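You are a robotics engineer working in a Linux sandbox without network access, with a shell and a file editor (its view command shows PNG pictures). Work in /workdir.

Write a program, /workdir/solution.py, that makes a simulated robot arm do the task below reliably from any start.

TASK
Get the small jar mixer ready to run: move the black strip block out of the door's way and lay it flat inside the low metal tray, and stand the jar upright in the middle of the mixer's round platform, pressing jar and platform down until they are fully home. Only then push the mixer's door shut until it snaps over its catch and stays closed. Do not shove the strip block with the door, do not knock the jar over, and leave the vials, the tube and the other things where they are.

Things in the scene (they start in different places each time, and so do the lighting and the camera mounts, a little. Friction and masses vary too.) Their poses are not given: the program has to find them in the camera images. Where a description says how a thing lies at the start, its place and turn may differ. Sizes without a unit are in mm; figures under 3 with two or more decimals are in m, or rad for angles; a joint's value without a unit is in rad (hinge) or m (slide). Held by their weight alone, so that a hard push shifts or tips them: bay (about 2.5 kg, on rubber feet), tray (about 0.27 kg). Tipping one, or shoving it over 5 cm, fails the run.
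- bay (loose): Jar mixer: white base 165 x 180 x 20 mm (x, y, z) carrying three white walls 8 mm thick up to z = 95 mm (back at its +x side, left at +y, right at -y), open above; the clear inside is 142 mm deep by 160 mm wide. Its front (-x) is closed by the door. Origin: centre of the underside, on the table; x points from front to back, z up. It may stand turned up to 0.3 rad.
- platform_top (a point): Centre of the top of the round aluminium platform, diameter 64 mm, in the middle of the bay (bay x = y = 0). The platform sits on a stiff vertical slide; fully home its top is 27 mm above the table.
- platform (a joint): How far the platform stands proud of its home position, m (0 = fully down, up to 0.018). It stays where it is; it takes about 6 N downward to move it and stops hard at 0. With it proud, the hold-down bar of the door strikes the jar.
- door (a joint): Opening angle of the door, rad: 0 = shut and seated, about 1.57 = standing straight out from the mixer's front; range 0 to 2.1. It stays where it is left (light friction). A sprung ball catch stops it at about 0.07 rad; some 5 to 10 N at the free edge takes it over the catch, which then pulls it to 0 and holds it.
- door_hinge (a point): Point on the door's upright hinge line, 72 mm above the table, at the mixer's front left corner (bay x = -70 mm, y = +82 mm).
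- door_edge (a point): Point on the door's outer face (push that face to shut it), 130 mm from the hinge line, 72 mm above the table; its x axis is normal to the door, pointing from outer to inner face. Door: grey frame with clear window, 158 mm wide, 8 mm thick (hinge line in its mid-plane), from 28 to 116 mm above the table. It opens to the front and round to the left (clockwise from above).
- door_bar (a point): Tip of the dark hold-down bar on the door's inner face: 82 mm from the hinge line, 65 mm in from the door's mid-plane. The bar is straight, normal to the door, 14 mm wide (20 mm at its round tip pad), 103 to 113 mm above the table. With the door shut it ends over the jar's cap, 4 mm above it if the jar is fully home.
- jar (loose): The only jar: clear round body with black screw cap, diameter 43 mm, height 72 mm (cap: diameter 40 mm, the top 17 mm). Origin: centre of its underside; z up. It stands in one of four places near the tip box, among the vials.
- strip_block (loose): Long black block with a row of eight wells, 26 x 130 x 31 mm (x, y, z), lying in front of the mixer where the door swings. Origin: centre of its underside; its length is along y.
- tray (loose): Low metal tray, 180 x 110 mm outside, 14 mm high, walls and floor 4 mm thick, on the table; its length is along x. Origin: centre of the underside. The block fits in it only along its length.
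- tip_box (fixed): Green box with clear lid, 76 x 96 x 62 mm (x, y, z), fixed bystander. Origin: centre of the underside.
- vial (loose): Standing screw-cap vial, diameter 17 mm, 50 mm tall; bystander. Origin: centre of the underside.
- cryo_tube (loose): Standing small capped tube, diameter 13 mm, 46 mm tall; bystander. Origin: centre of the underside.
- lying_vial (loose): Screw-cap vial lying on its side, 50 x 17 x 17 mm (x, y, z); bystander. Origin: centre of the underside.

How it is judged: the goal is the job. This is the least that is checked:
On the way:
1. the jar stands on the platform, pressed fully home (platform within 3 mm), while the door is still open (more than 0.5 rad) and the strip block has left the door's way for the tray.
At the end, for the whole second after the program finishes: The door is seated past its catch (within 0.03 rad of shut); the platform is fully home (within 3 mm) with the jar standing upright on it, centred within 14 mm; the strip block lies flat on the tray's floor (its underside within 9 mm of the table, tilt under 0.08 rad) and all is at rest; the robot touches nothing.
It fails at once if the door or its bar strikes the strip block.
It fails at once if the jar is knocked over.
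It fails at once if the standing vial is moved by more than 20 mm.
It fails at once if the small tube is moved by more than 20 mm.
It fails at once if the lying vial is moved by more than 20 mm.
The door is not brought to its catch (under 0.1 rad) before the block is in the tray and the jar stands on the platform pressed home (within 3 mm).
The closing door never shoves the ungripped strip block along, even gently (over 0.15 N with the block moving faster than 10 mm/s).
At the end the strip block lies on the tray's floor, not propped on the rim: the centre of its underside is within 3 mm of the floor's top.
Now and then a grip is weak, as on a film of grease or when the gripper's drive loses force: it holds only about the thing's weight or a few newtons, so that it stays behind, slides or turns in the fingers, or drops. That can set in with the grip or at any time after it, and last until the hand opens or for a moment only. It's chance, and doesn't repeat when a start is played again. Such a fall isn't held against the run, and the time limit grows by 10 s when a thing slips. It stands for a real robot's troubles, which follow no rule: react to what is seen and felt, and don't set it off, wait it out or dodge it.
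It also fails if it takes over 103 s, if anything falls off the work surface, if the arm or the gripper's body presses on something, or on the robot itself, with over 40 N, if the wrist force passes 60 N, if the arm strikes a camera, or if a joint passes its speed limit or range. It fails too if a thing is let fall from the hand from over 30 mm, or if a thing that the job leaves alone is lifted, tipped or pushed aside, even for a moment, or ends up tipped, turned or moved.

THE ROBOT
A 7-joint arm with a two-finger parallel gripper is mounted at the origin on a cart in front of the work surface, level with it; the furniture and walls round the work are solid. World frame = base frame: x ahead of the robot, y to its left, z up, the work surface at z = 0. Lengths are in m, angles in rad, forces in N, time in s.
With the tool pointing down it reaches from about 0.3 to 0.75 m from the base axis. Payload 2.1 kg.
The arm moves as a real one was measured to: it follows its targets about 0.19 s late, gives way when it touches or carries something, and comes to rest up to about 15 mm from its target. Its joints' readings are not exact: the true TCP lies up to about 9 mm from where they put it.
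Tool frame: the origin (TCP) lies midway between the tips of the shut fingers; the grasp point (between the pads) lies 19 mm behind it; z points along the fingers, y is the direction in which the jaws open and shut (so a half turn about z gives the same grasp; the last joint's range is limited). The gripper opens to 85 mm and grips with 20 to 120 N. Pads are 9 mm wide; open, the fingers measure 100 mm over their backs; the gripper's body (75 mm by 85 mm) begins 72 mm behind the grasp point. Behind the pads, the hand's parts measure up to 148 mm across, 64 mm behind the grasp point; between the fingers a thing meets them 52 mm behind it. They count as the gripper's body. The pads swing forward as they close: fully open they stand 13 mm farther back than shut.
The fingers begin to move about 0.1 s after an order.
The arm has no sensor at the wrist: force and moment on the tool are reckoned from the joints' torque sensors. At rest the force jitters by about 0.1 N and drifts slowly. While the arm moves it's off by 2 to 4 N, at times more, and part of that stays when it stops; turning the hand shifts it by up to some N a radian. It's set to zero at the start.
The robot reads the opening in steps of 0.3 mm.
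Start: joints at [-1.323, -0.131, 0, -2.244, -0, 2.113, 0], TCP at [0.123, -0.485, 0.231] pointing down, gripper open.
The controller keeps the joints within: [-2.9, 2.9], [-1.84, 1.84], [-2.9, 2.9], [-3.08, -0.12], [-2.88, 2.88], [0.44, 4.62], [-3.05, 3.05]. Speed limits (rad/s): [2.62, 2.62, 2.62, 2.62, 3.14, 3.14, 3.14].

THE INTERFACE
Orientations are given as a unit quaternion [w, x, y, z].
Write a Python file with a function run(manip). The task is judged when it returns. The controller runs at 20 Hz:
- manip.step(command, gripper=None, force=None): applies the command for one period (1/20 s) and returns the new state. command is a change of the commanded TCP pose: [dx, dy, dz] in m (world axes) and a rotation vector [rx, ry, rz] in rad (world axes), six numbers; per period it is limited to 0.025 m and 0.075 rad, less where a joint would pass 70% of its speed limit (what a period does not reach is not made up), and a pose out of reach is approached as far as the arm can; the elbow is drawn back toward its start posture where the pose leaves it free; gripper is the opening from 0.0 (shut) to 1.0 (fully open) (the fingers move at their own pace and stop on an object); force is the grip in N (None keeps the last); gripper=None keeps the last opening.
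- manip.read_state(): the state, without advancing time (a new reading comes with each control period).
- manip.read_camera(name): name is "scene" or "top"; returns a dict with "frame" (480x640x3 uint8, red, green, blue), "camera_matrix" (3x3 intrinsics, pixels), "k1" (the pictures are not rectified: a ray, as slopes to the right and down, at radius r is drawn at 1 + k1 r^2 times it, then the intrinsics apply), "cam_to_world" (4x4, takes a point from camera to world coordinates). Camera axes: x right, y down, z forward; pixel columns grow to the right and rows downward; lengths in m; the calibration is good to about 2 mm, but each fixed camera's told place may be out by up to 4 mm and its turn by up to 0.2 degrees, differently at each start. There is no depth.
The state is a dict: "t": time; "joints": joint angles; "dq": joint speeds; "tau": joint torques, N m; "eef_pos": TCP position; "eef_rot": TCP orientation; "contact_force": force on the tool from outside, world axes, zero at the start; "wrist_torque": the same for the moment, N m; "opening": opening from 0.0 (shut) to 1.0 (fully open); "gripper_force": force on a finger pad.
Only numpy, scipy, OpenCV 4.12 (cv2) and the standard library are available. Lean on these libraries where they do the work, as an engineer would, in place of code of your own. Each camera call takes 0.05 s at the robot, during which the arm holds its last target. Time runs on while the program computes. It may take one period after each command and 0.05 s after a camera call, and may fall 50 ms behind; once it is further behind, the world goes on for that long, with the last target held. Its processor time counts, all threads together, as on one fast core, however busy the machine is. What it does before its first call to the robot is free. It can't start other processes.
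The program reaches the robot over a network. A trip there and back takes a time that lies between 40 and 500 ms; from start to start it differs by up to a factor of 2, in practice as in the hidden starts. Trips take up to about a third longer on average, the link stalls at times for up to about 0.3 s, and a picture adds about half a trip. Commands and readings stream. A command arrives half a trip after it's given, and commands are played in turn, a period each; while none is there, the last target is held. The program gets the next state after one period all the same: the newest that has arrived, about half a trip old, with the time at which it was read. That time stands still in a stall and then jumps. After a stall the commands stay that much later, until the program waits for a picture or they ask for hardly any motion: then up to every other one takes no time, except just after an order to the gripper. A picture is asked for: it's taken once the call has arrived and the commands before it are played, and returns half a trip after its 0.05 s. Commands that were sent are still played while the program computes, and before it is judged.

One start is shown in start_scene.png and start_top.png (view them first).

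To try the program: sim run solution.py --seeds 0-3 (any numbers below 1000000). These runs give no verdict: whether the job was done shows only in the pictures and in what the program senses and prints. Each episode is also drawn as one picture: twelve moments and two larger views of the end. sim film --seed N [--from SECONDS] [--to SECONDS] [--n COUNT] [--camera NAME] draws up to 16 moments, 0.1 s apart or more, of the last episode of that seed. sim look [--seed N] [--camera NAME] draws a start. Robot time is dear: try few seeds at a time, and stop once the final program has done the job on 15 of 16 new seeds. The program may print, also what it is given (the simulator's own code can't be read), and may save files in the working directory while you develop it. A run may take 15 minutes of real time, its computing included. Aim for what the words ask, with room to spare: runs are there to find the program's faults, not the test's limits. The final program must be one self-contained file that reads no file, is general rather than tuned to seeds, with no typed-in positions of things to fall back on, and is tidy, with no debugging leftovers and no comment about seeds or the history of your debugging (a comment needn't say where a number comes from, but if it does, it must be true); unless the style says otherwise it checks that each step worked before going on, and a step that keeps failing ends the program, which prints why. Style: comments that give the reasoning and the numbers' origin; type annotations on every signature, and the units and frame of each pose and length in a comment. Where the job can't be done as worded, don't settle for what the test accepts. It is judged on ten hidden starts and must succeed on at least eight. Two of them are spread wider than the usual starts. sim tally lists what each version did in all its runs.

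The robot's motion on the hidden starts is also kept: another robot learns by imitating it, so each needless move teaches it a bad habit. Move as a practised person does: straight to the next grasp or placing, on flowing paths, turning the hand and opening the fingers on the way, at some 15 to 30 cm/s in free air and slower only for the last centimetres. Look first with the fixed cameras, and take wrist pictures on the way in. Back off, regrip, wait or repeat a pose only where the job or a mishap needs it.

View /workdir/start_scene.png

View /workdir/start_top.png

```bash
cd /workdir; ls -la; sim --help; nproc; python3 -V; pip list 2>/dev/null
```

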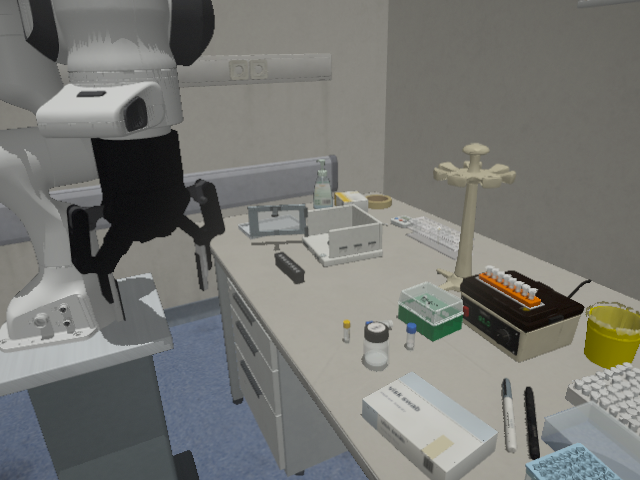

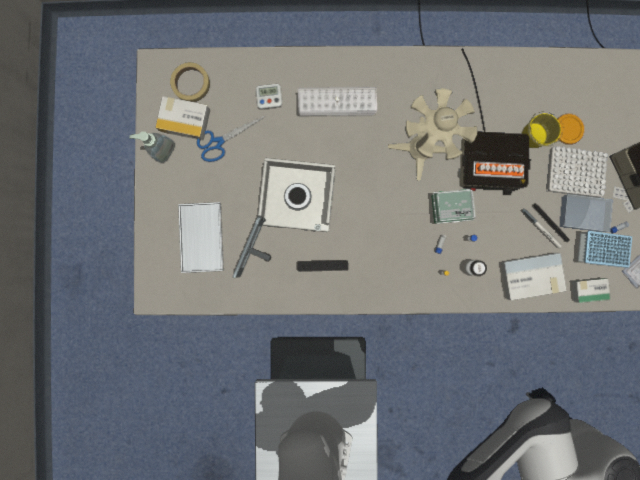

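```text
total 804
drwxr-xr-x  3 agent agent   4096 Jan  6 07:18 .
drwxr-xr-x 23 root  root    4096 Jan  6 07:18 ..
drwxr-xr-x  2 agent agent   4096 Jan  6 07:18 pics
-rw-r--r--  1 agent agent 366258 Jan  1  1970 start_scene.png
-rw-r--r--  1 agent agent 441808 Jan  1  1970 start_top.png
usage: sim [-h] {run,look,film,tally} ...

positional arguments:
  {run,look,film,tally}

options:
  -h, --help            show this help message and exit
4
Python 3.13.15
```

```bash
cd /workdir; for c in run look film tally; do sim $c --help; done; ls pics; python3 -c "import numpy,scipy,cv2;print(numpy.__version__,scipy.__version__,cv2.__version__)"; python3 -c "import matplotlib" ; sim tally
```

```text
usage: sim run [-h] [--seeds SEEDS] [--film] program

positional arguments:
  program

options:
  -h, --help     show this help message and exit
  --seeds SEEDS
  --film
usage: sim look [-h] [--seed SEED] [--camera CAMERA]

options:
  -h, --help       show this help message and exit
  --seed SEED
  --camera CAMERA
usage: sim film [-h] [--seed SEED] [--from START] [--to STOP] [--n N]
                [--camera CAMERA]

options:
  -h, --help       show this help message and exit
  --seed SEED
  --from START
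  --to STOP
  --n N
  --camera CAMERA
usage: sim tally [-h] [program]

positional arguments:
  program

options:
  -h, --help  show this help message and exit
2.3.5 1.16.1 4.12.0
no runs yet
Traceback (most recent call last):
  File "<string>", line 1, in <module>
    import matplotlib
ModuleNotFoundError: No module named 'matplotlib'
```

```bash
cd /workdir; mkdir -p dev data; cat > dev/cap.py <<'E'
import numpy as np, time, os, pickle
def run(manip):
    s=manip.read_state(); print(s)
    d={}
    for n in ("top","scene"):
        d[n]=manip.read_camera(n)
        print(n,{k:v for k,v in d[n].items() if k!="frame"}, manip.read_state()["t"])
    d["top2"]=manip.read_camera("top")
    d["scene2"]=manip.read_camera("scene")
    i=len(os.listdir("/workdir/data"))
    pickle.dump(d,open(f"/workdir/data/c{i}_{time.time():.3f}.pkl","wb"))
E
time sim run dev/cap.py --seeds 0-1; ls data pics
```

```text
seed 0: ran (2.23 s)
  peaks (forces smoothed over 0.04 s; joint_speed as a share of its limit): {'wrist_N': 0.06, 'joint_speed': 0.0}
  printed:
    {'t': 0.0, 'joints': array([-1.32300145e+00, -1.32017169e-01,  2.58231249e-06, -2.24698870e+00,
           -2.68382662e-07,  2.11231280e+00,  2.60651462e-06]), 'dq': array([-0.00181364, -0.00082548, -0.0015972 , -0.00022878,  0.0008745 ,
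            0.00304407,  0.00035134]), 'tau': array([ -0.04888623, -26.49253282,  -0.12714037,  23.51492447,
             0.6767182 ,   2.48697023,   0.10823566]), 'eef_pos': array([ 0.12230007, -0.48340545,  0.23023279]), 'eef_rot': array([-0.0008164 ,  0.78907055, -0.61430114, -0.00104914]), 'contact_force': array([0., 0., 0.]), 'wrist_torque': array([-0.00237714, -0.00153762, -0.0035756 ]), 'gripper_force': 0.0, 'opening': 0.9991803278688525}
    top {'camera_matrix': array([[539.98376631,   0.        , 320.69641968],
           [  0.        , 539.98376631, 239.38625415],
           [  0.        ,   0.        ,   1.        ]]), 'k1': -0.07399752125682221, 'cam_to_world': array([[ 0.00410903, -0.99809086,  0.0616259 ,  0.46418257],
           [-0.99999016, -0.0042043 , -0.00141634,  0.01503229],
           [ 0.00167273, -0.06161947, -0.99809831,  1.40265703],
           [ 0.        ,  0.        ,  0.        ,  1.        ]])} 0.1667
    scene {'camera_matrix': array([[438.49112005,   0.        , 316.73563691],
           [  0.        , 438.49112005, 235.96382577],
           [  0.        ,   0.        ,   1.        ]]), 'k1': -0.01939202052204528, 'cam_to_world': array([[ 0.89932145, -0.1749792 ,  0.40075331,  0.09577365],
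           [-0.43634235, -0.2988386 ,  0.8487054 , -0.91663781],
           [-0.02874523, -0.9381246 , -0.3451028 ,  0.4571923 ],
           [ 0.        ,  0.        ,  0.        ,  1.        ]])} 0.4083
seed 1: ran (2.2 s)
  peaks (forces smoothed over 0.04 s; joint_speed as a share of its limit): {'wrist_N': 0.06, 'joint_speed': 0.0}
  printed:
    {'t': 0.0, 'joints': array([-1.32299985e+00, -1.32015707e-01,  3.57153447e-07, -2.24699029e+00,
            1.82345222e-07,  2.11231702e+00, -5.47238780e-07]), 'dq': array([-0.00154744, -0.00014941,  0.00187598,  0.00134608,  0.00110301,
            0.00166225,  0.00087288]), 'tau': array([ -0.04199311, -26.44124148,  -0.10248274,  23.57598109,
             0.72240789,   2.5066697 ,   0.10743258]), 'eef_pos': array([ 0.1223    , -0.48340591,  0.2302317 ]), 'eef_rot': array([-0.00081631,  0.78907126, -0.61430023, -0.00104847]), 'contact_force': array([0., 0., 0.]), 'wrist_torque': array([ 0.00352843, -0.0080729 ,  0.00238845]), 'gripper_force': 0.0, 'opening': 0.9991803278688525}
    top {'camera_matrix': array([[539.98376631,   0.        , 320.69641968],
           [  0.        , 539.98376631, 239.38625415],
           [  0.        ,   0.        ,   1.        ]]), 'k1': -0.07399752125682221, 'cam_to_world': array([[-0.01938282, -0.99913198,  0.03687269,  0.46643235],
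           [-0.99978668,  0.01910596, -0.0078462 ,  0.00358673],
           [ 0.0071349 , -0.03701691, -0.99928917,  1.39976126],
           [ 0.        ,  0.        ,  0.        ,  1.        ]])} 0.1583
    scene {'camera_matrix': array([[438.49112005,   0.        , 316.73563691],
           [  0.        , 438.49112005, 235.96382577],
           [  0.        ,   0.        ,   1.        ]]), 'k1': -0.01939202052204528, 'cam_to_world': array([[ 0.89729275, -0.1559798 ,  0.41296008,  0.11107953],
           [-0.4414307 , -0.31247531,  0.84112908, -0.89883717],
           [-0.00215932, -0.93703228, -0.3492361 ,  0.46177687],
           [ 0.        ,  0.        ,  0.        ,  1.        ]])} 0.4083
2 run
data:
c0_1799219957.816.pkl
c1_1799219957.860.pkl

pics:

real	0m12.776s
user	0m0.045s
sys	0m0.008s
```

```bash
cd /workdir; rm data/*; cat > dev/cap.py <<'E'
import numpy as np, time, os, pickle
def run(manip):
    d={}
    for n in ("top","scene"):
        d[n]=manip.read_camera(n)
    d["top2"]=manip.read_camera("top")
    k="%.5f"%d["top"]["cam_to_world"][0,3]
    print("KEY",k,manip.read_state()["t"])
    pickle.dump(d,open(f"/workdir/data/k{k}.pkl","wb"))
E
cat > dev/grab.sh <<'E'
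sim run dev/cap.py --seeds $1 | awk '/^seed/{s=$2; sub(":","",s)} /KEY/{print s,$2,$3; system("mv data/k"$2".pkl data/s"s".pkl")}'
E
time bash dev/grab.sh 0-15; ls data pics
cat > dev/mont.py <<'E'
import pickle,cv2,numpy as np,sys
cam=sys.argv[1]; seeds=[int(a) for a in sys.argv[2:]]
ims=[]
for s in seeds:
    f=pickle.load(open(f"data/s{s}.pkl","rb"))[cam]["frame"][...,::-1]
    c=f[110:330,140:560] if cam=="top" else f[160:400,190:500]
    c=cv2.resize(c,None,fx=2,fy=2,interpolation=cv2.INTER_CUBIC); cv2.putText(c,str(s),(5,25),0,1,(0,0,255),2); ims.append(c)
cv2.imwrite("m.png",np.vstack([np.hstack(ims[i:i+2]) for i in range(0,len(ims),2)]))
E
python3 dev/mont.py top 0 1 2 3 4 5 6 7; cp m.png m1.png; python3 dev/mont.py top 8 9 10 11 12 13 14 15; cp m.png m2.png;python3 dev/mont.py scene 0 1 2 3 4 5
```

View /workdir/m1.png

View /workdir/m2.png

View /workdir/m.png

```text
0 0.46418 0.6417
1 0.46643 0.625
2 0.45095 0.6917
3 0.46643 0.775
4 0.46821 0.775
5 0.44200 0.7583
6 0.45067 0.6583
7 0.46826 0.575
8 0.44092 0.6167
9 0.43834 0.575
10 0.45446 0.6167
11 0.44401 0.5833
12 0.44765 0.6333
13 0.46579 0.5333
14 0.44204 0.5167
15 0.44441 0.65
data:
s0.pkl
s1.pkl
s10.pkl
s11.pkl
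s12.pkl
s13.pkl
s14.pkl
s15.pkl
s2.pkl
s3.pkl
s4.pkl
s5.pkl
s6.pkl
s7.pkl
s8.pkl
s9.pkl

pics:

real	0m50.676s
user	0m0.092s
sys	0m0.091s
```

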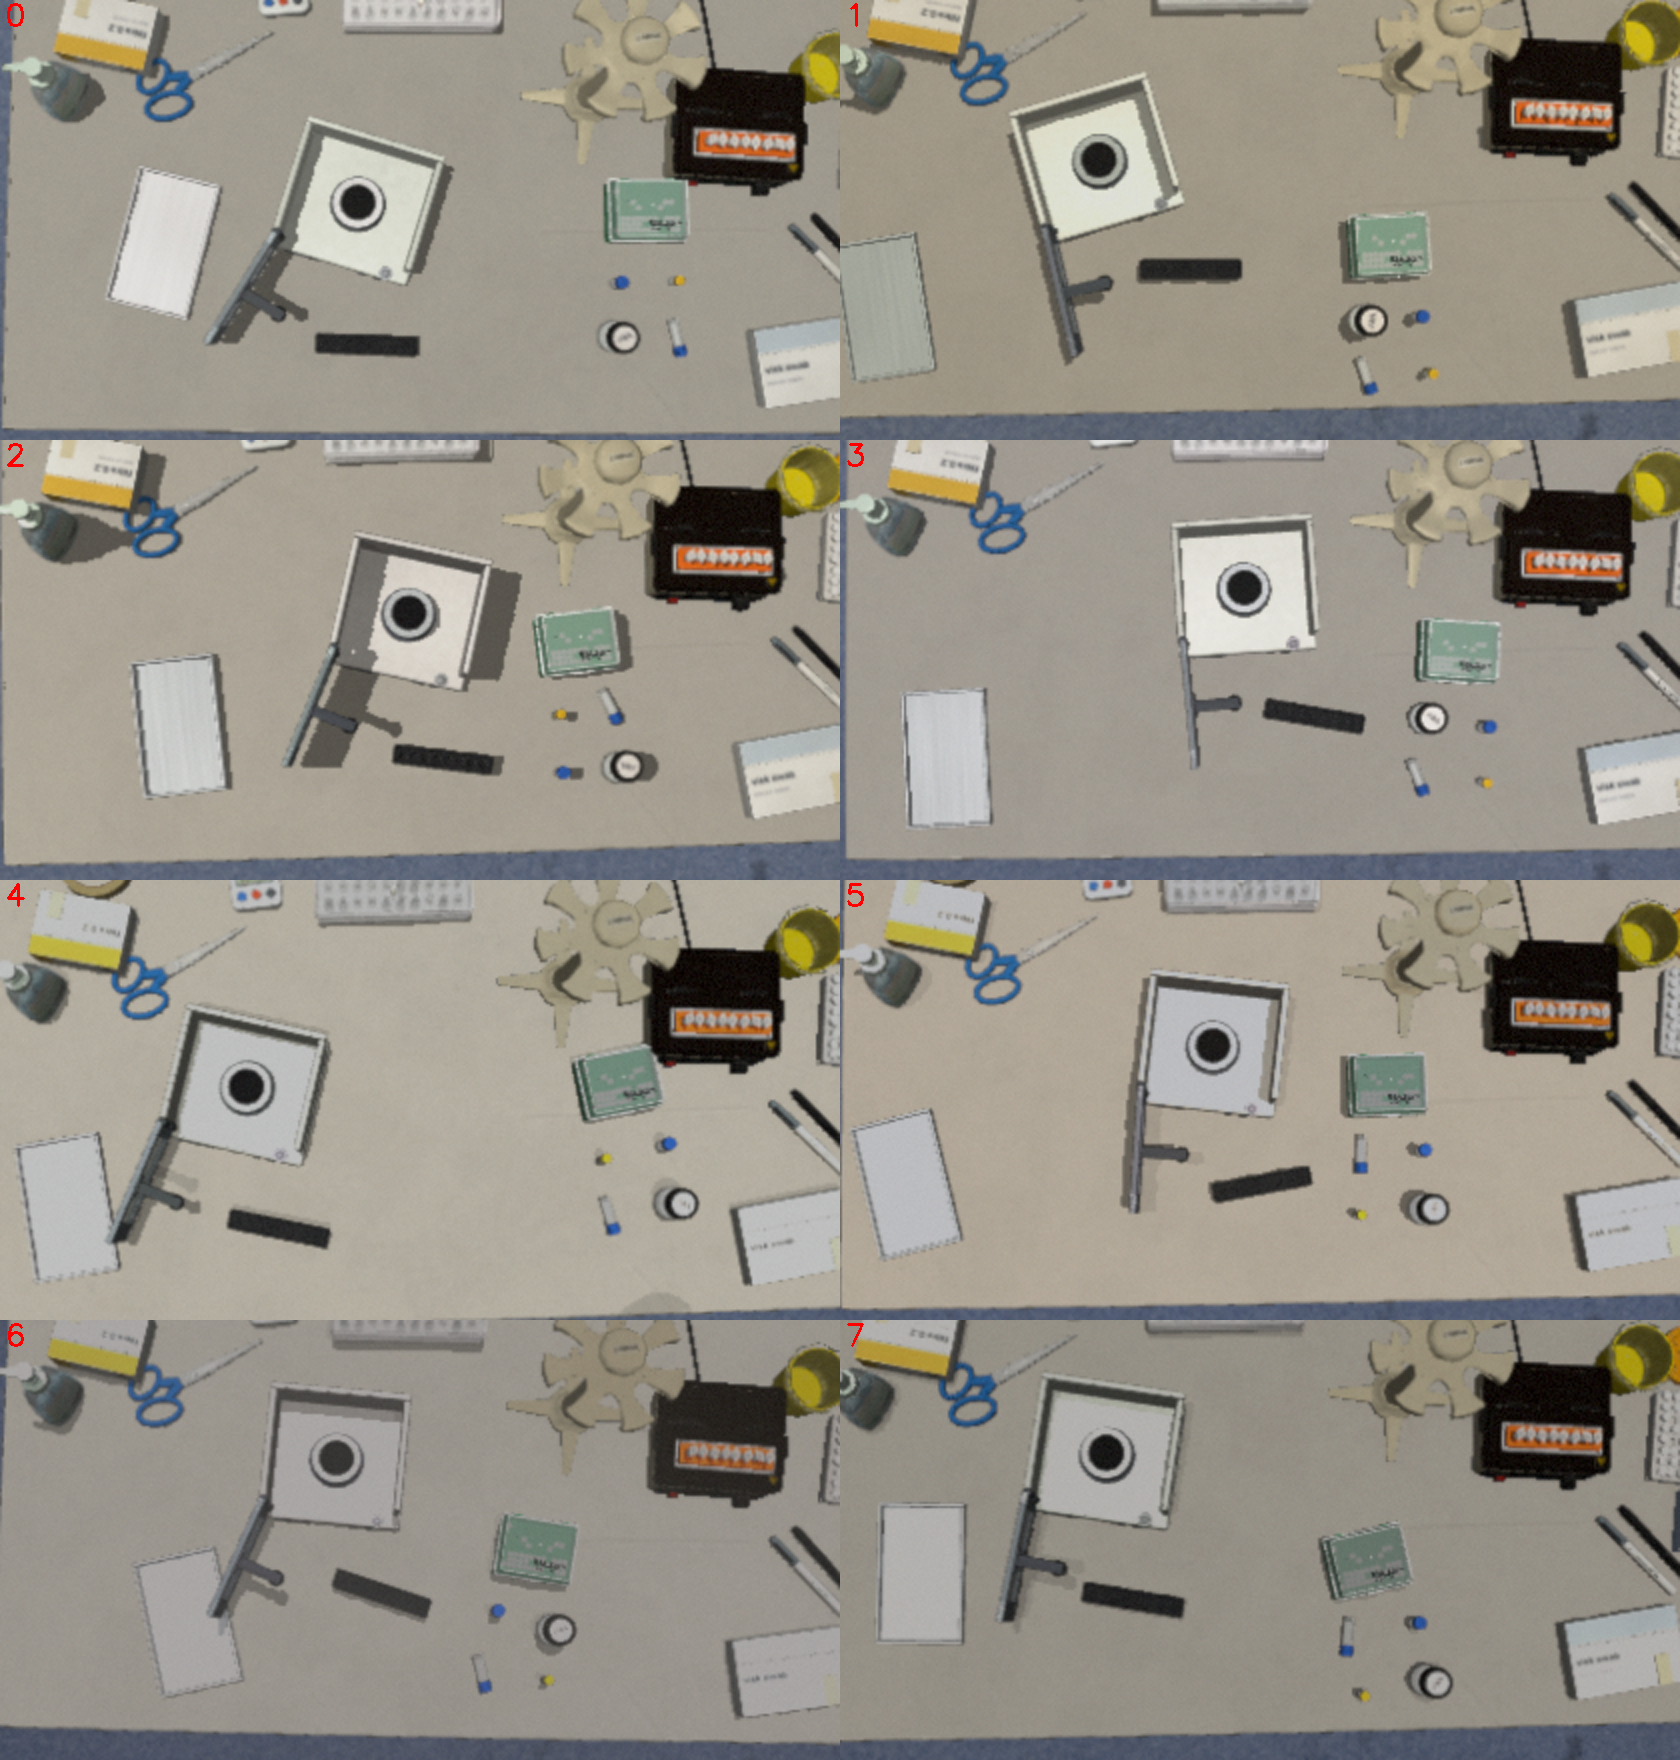

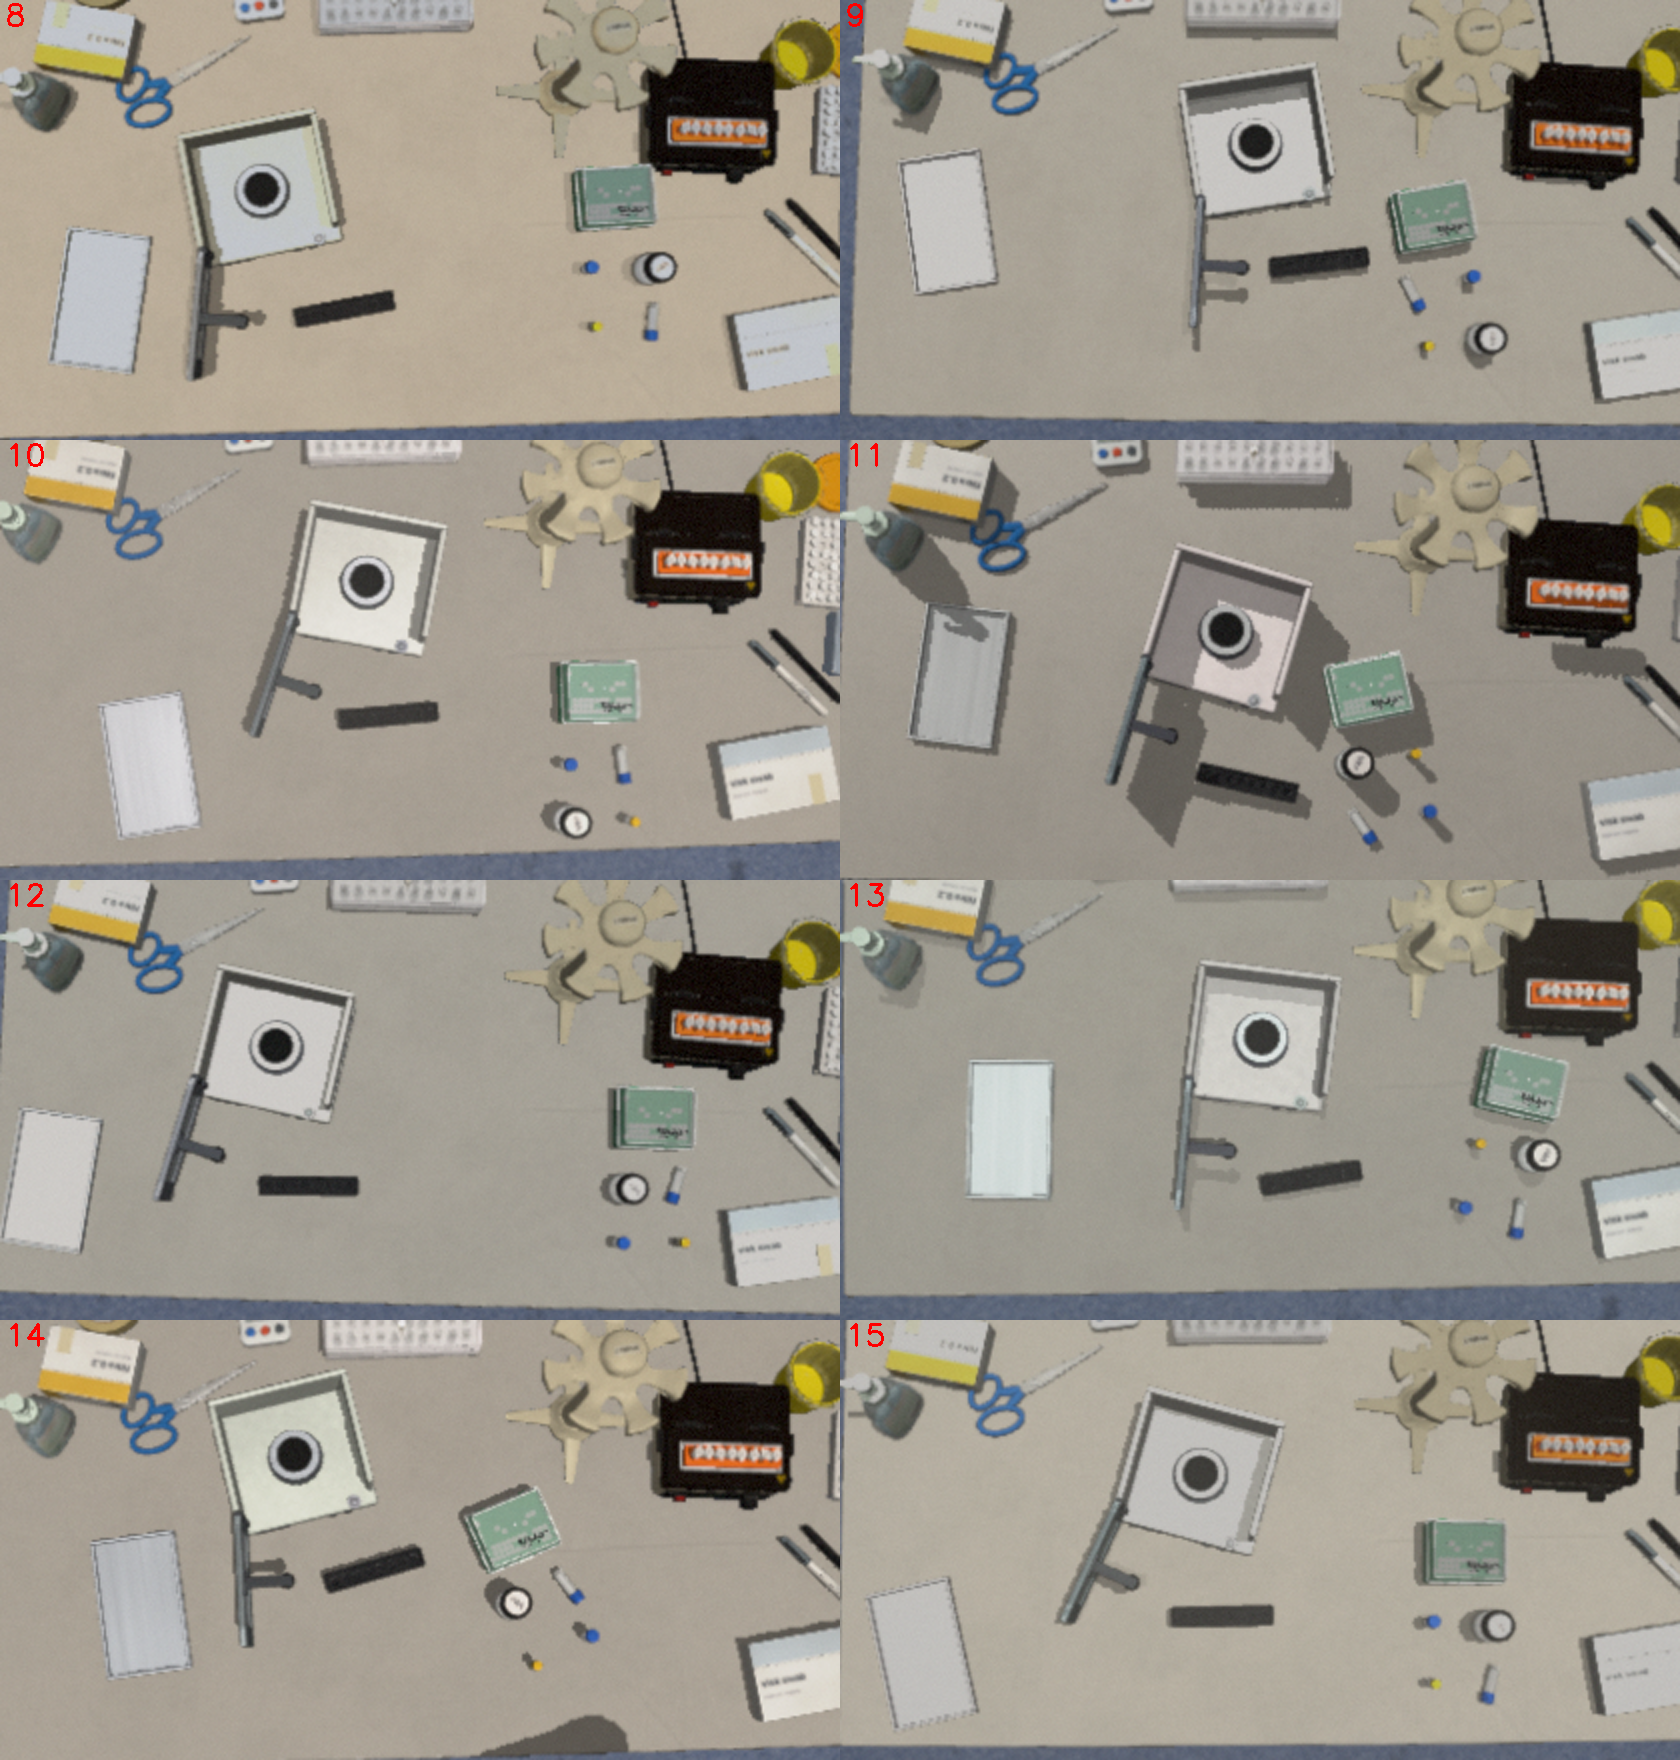

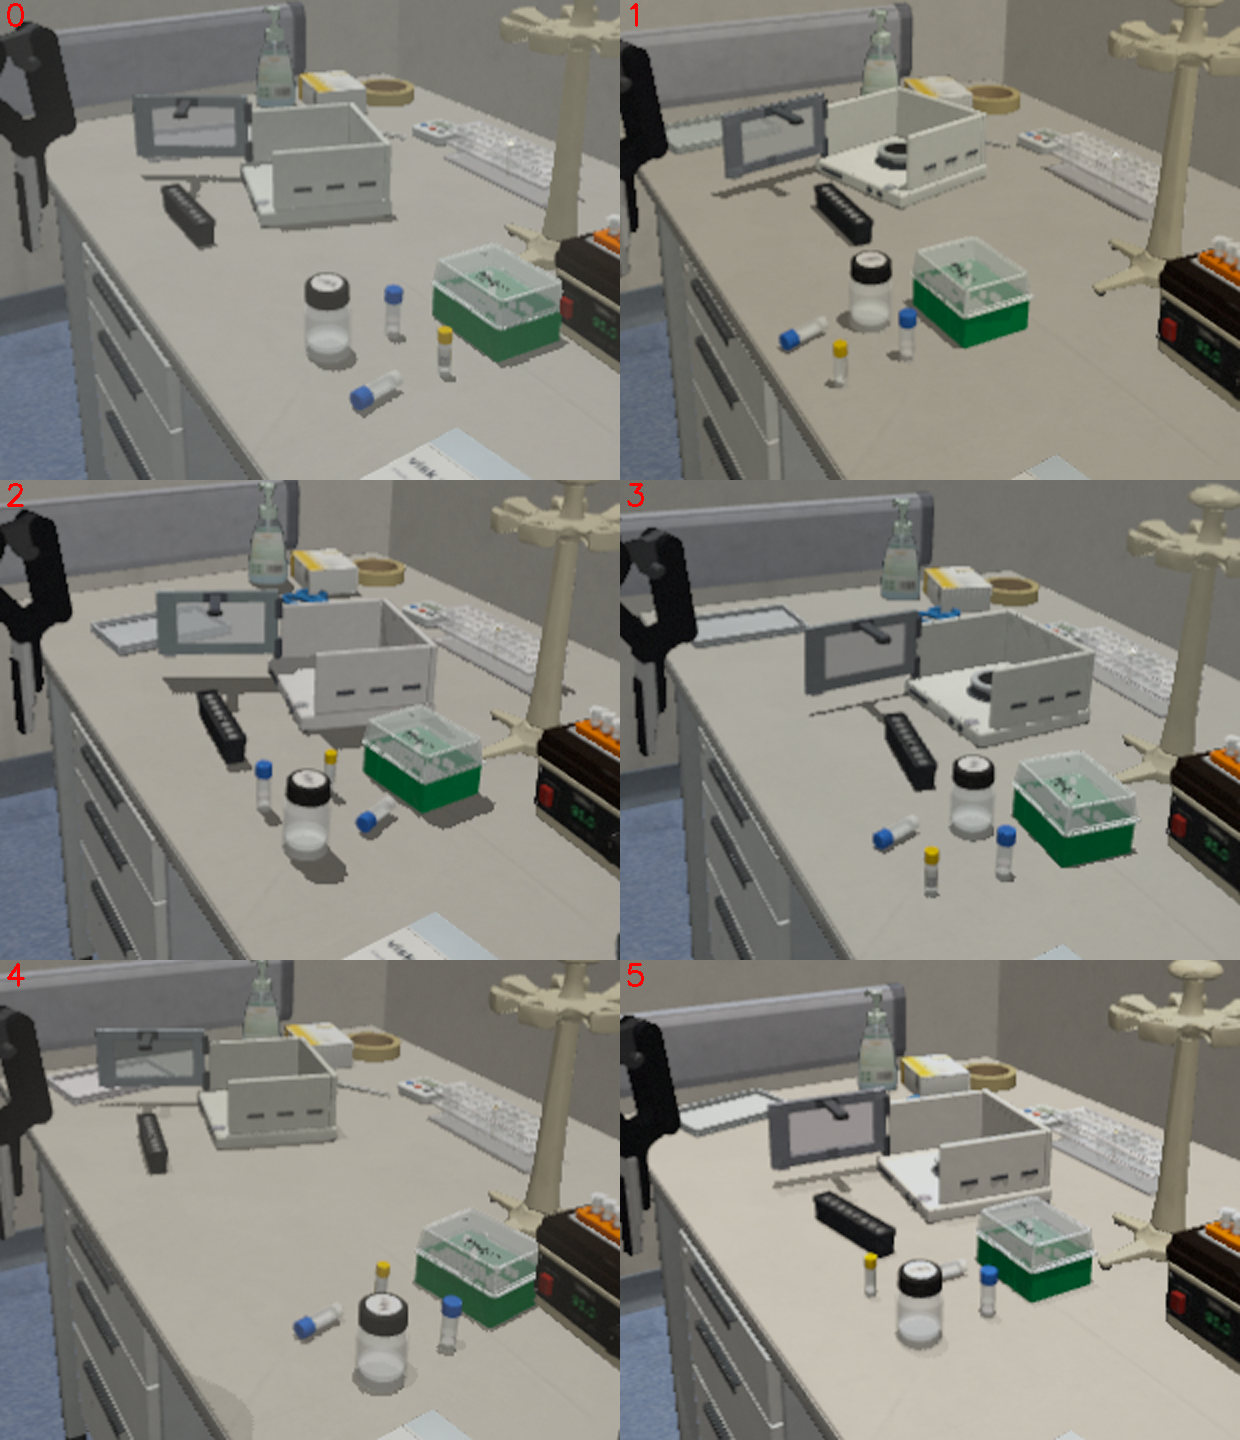

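```bash
cd /workdir; cat > dev/z.py <<'E'
import pickle,cv2,numpy as np,sys
def bev(c,z,x0,x1,y0,y1,res):
    xs=np.arange(x1,x0,-res); ys=np.arange(y1,y0,-res)
    P=np.stack([*np.meshgrid(xs,ys,indexing='ij'),np.full((len(xs),len(ys)),z)],-1)
    T=c["cam_to_world"];p=(P-T[:3,3])@T[:3,:3];s=p[...,:2]/p[...,2:];s=s*(1+c["k1"]*(s**2).sum(-1,keepdims=True));K=c["camera_matrix"]
    uv=(s*K[0,0]+K[:2,2]).astype(np.float32)
    return cv2.remap(c["frame"][...,::-1].copy(),uv,None,cv2.INTER_CUBIC)
ims=[bev(pickle.load(open(f"data/s{s}.pkl","rb"))["top"],0.02,0.28,0.72,-0.46,0.46,0.0006) for s in (6,11)]
cv2.imwrite("m.png",np.vstack(ims))
d=pickle.load(open(f"data/s3.pkl","rb"))
print((d["top"]["frame"].astype(float)-d["top2"]["frame"]).std())
f=d["scene"]["frame"][...,::-1]
cv2.imwrite("m1.png",cv2.resize(f[130:370,30:400],None,fx=4,fy=4,interpolation=cv2.INTER_CUBIC))
E
python3 dev/z.py
cat > dev/dyn.py <<'E'
import numpy as np, pickle
from scipy.spatial.transform import Rotation as R
def run(m):
    s=m.read_state(); p=np.array([0.123,-0.485,0.231]); yaw=-1.323; log=[]; pics=[]
    def go(q,y,T,hold=20,g=None):
        nonlocal p,yaw
        p0,y0=p.copy(),yaw; n=int(T*20)
        for i in range(1,n+1+hold):
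            u=min(i/n,1); u=u**3*(10-15*u+6*u*u)
            pn=p0+(np.array(q)-p0)*u; yn=y0+(y-y0)*u
            s=m.step([*(pn-p),0,0,yn-yaw],g); p,yaw=pn,yn
            log.append((p.copy(),yaw,s))
        print(np.round(p,4),np.round((s["eef_pos"]-p)*1000,1),np.round((R.from_quat(s["eef_rot"],scalar_first=True)*(R.from_euler('z',yaw)*R.from_euler('x',np.pi)).inv()).as_rotvec(),3),np.round(s["contact_force"],1),round(s["t"],2))
    def pic(): pics.append((m.read_camera("scene"),m.read_camera("top"),m.read_state()))
    go([0.4,-0.15,0.18],-1.57,2.2); pic()
    go([0.36,-0.15,0.04],-1.57,1.2,g=0.6); pic()
    go([0.36,-0.15,0.02],-1.57,1,g=0.0); pic()
    go([0.36,-0.15,-0.03],-1.57,4); 
    go([0.36,-0.15,0.05],-0.4,1.5);pic()
    go([0.36,-0.15,0.2],0,1.2,g=1)
    go([0.42,0.33,0.2],0,2.4);pic()
    go([0.42,0.33,0.13],0,1.0)
    go([0.42,0.33,0.2],0,1.0)
    go([0.4,-0.33,0.2],0,3);pic()
    go([0.4,-0.33,0.10],0,1.0);pic()
    go([0.4,-0.33,0.2],0,1.0)
    go([0.6,0.05,0.2],0,2.0);pic()
    go([0.6,0.05,0.1],0,1.0);pic()
    pickle.dump((log,pics),open("/workdir/data/dyn.pkl","wb"))
E
sim run dev/dyn.py --seeds 0
```

View /workdir/m.png

View /workdir/m1.png

```text
2.165235420650407
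seed 0: ran (43.66 s)
  peaks (forces smoothed over 0.04 s; joint_speed as a share of its limit): {'wrist_N': 38.85, 'joint_speed': 0.45}
  printed:
    [ 0.4  -0.15  0.18] [-8.3  4.8 -1.4] [0.011 0.012 0.004] [ 1.8 -0.4 -2.5] 3.14
    [ 0.36 -0.15  0.04] [-4.8  3.8 -1.1] [0.016 0.015 0.003] [ 0.3 -0.8 -0.9] 5.83
    [ 0.36 -0.15  0.02] [-4.7  3.6  0.7] [0.015 0.014 0.003] [ 3.3  0.4 -1.7] 8.29
    [ 0.36 -0.15 -0.03] [-5.   3.9 31.5] [0.009 0.006 0.003] [-10.9   6.   35.6] 13.78
    [ 0.36 -0.15  0.05] [ 2.3 -1.3 -4.6] [-0.009 -0.002 -0.008] [-7.9 -1.  -1.9] 16.27
    [ 0.36 -0.15  0.2 ] [ 0.8 -0.6 -4. ] [-0.011 -0.005 -0.014] [-10.   -5.6  -1.8] 18.98
    [0.42 0.33 0.2 ] [-3.6 -0.6 -3.6] [0.015 0.001 0.004] [-9.1 -2.7 -2.1] 22.38
    [0.42 0.33 0.13] [-4.7 -1.9 -2.5] [-0.003  0.024  0.004] [-9.4 -4.8  0. ] 24.99
    [0.42 0.33 0.2 ] [ 2.7 -1.1 -5.4] [-0.002 -0.011  0.004] [-11.5  -6.   -2. ] 26.92
    [ 0.4  -0.33  0.2 ] [-4.6  2.7 -2.4] [-0.011  0.006 -0.008] [-8.6 -4.1  0.1] 30.99
    [ 0.4  -0.33  0.1 ] [-4.6  3.  -3.6] [ 0.003  0.024 -0.008] [-9.7 -3.   0.3] 33.67
    [ 0.4  -0.33  0.2 ] [ 3.7  2.7 -3.6] [ 0.005 -0.017 -0.004] [-10.6  -5.5  -0.6] 36.33
    [0.6  0.05 0.2 ] [-2.5  1.  -4.1] [ 0.007 -0.01   0.004] [-9.6 -2.8 -1.5] 39.33
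    [0.6  0.05 0.1 ] [-4.8  0.3 -4.4] [0.003 0.02  0.003] [-9.8 -2.8 -1.2] 41.81
seed 0 drawn, picture: /workdir/pics/film_19_0.png
1 run
```

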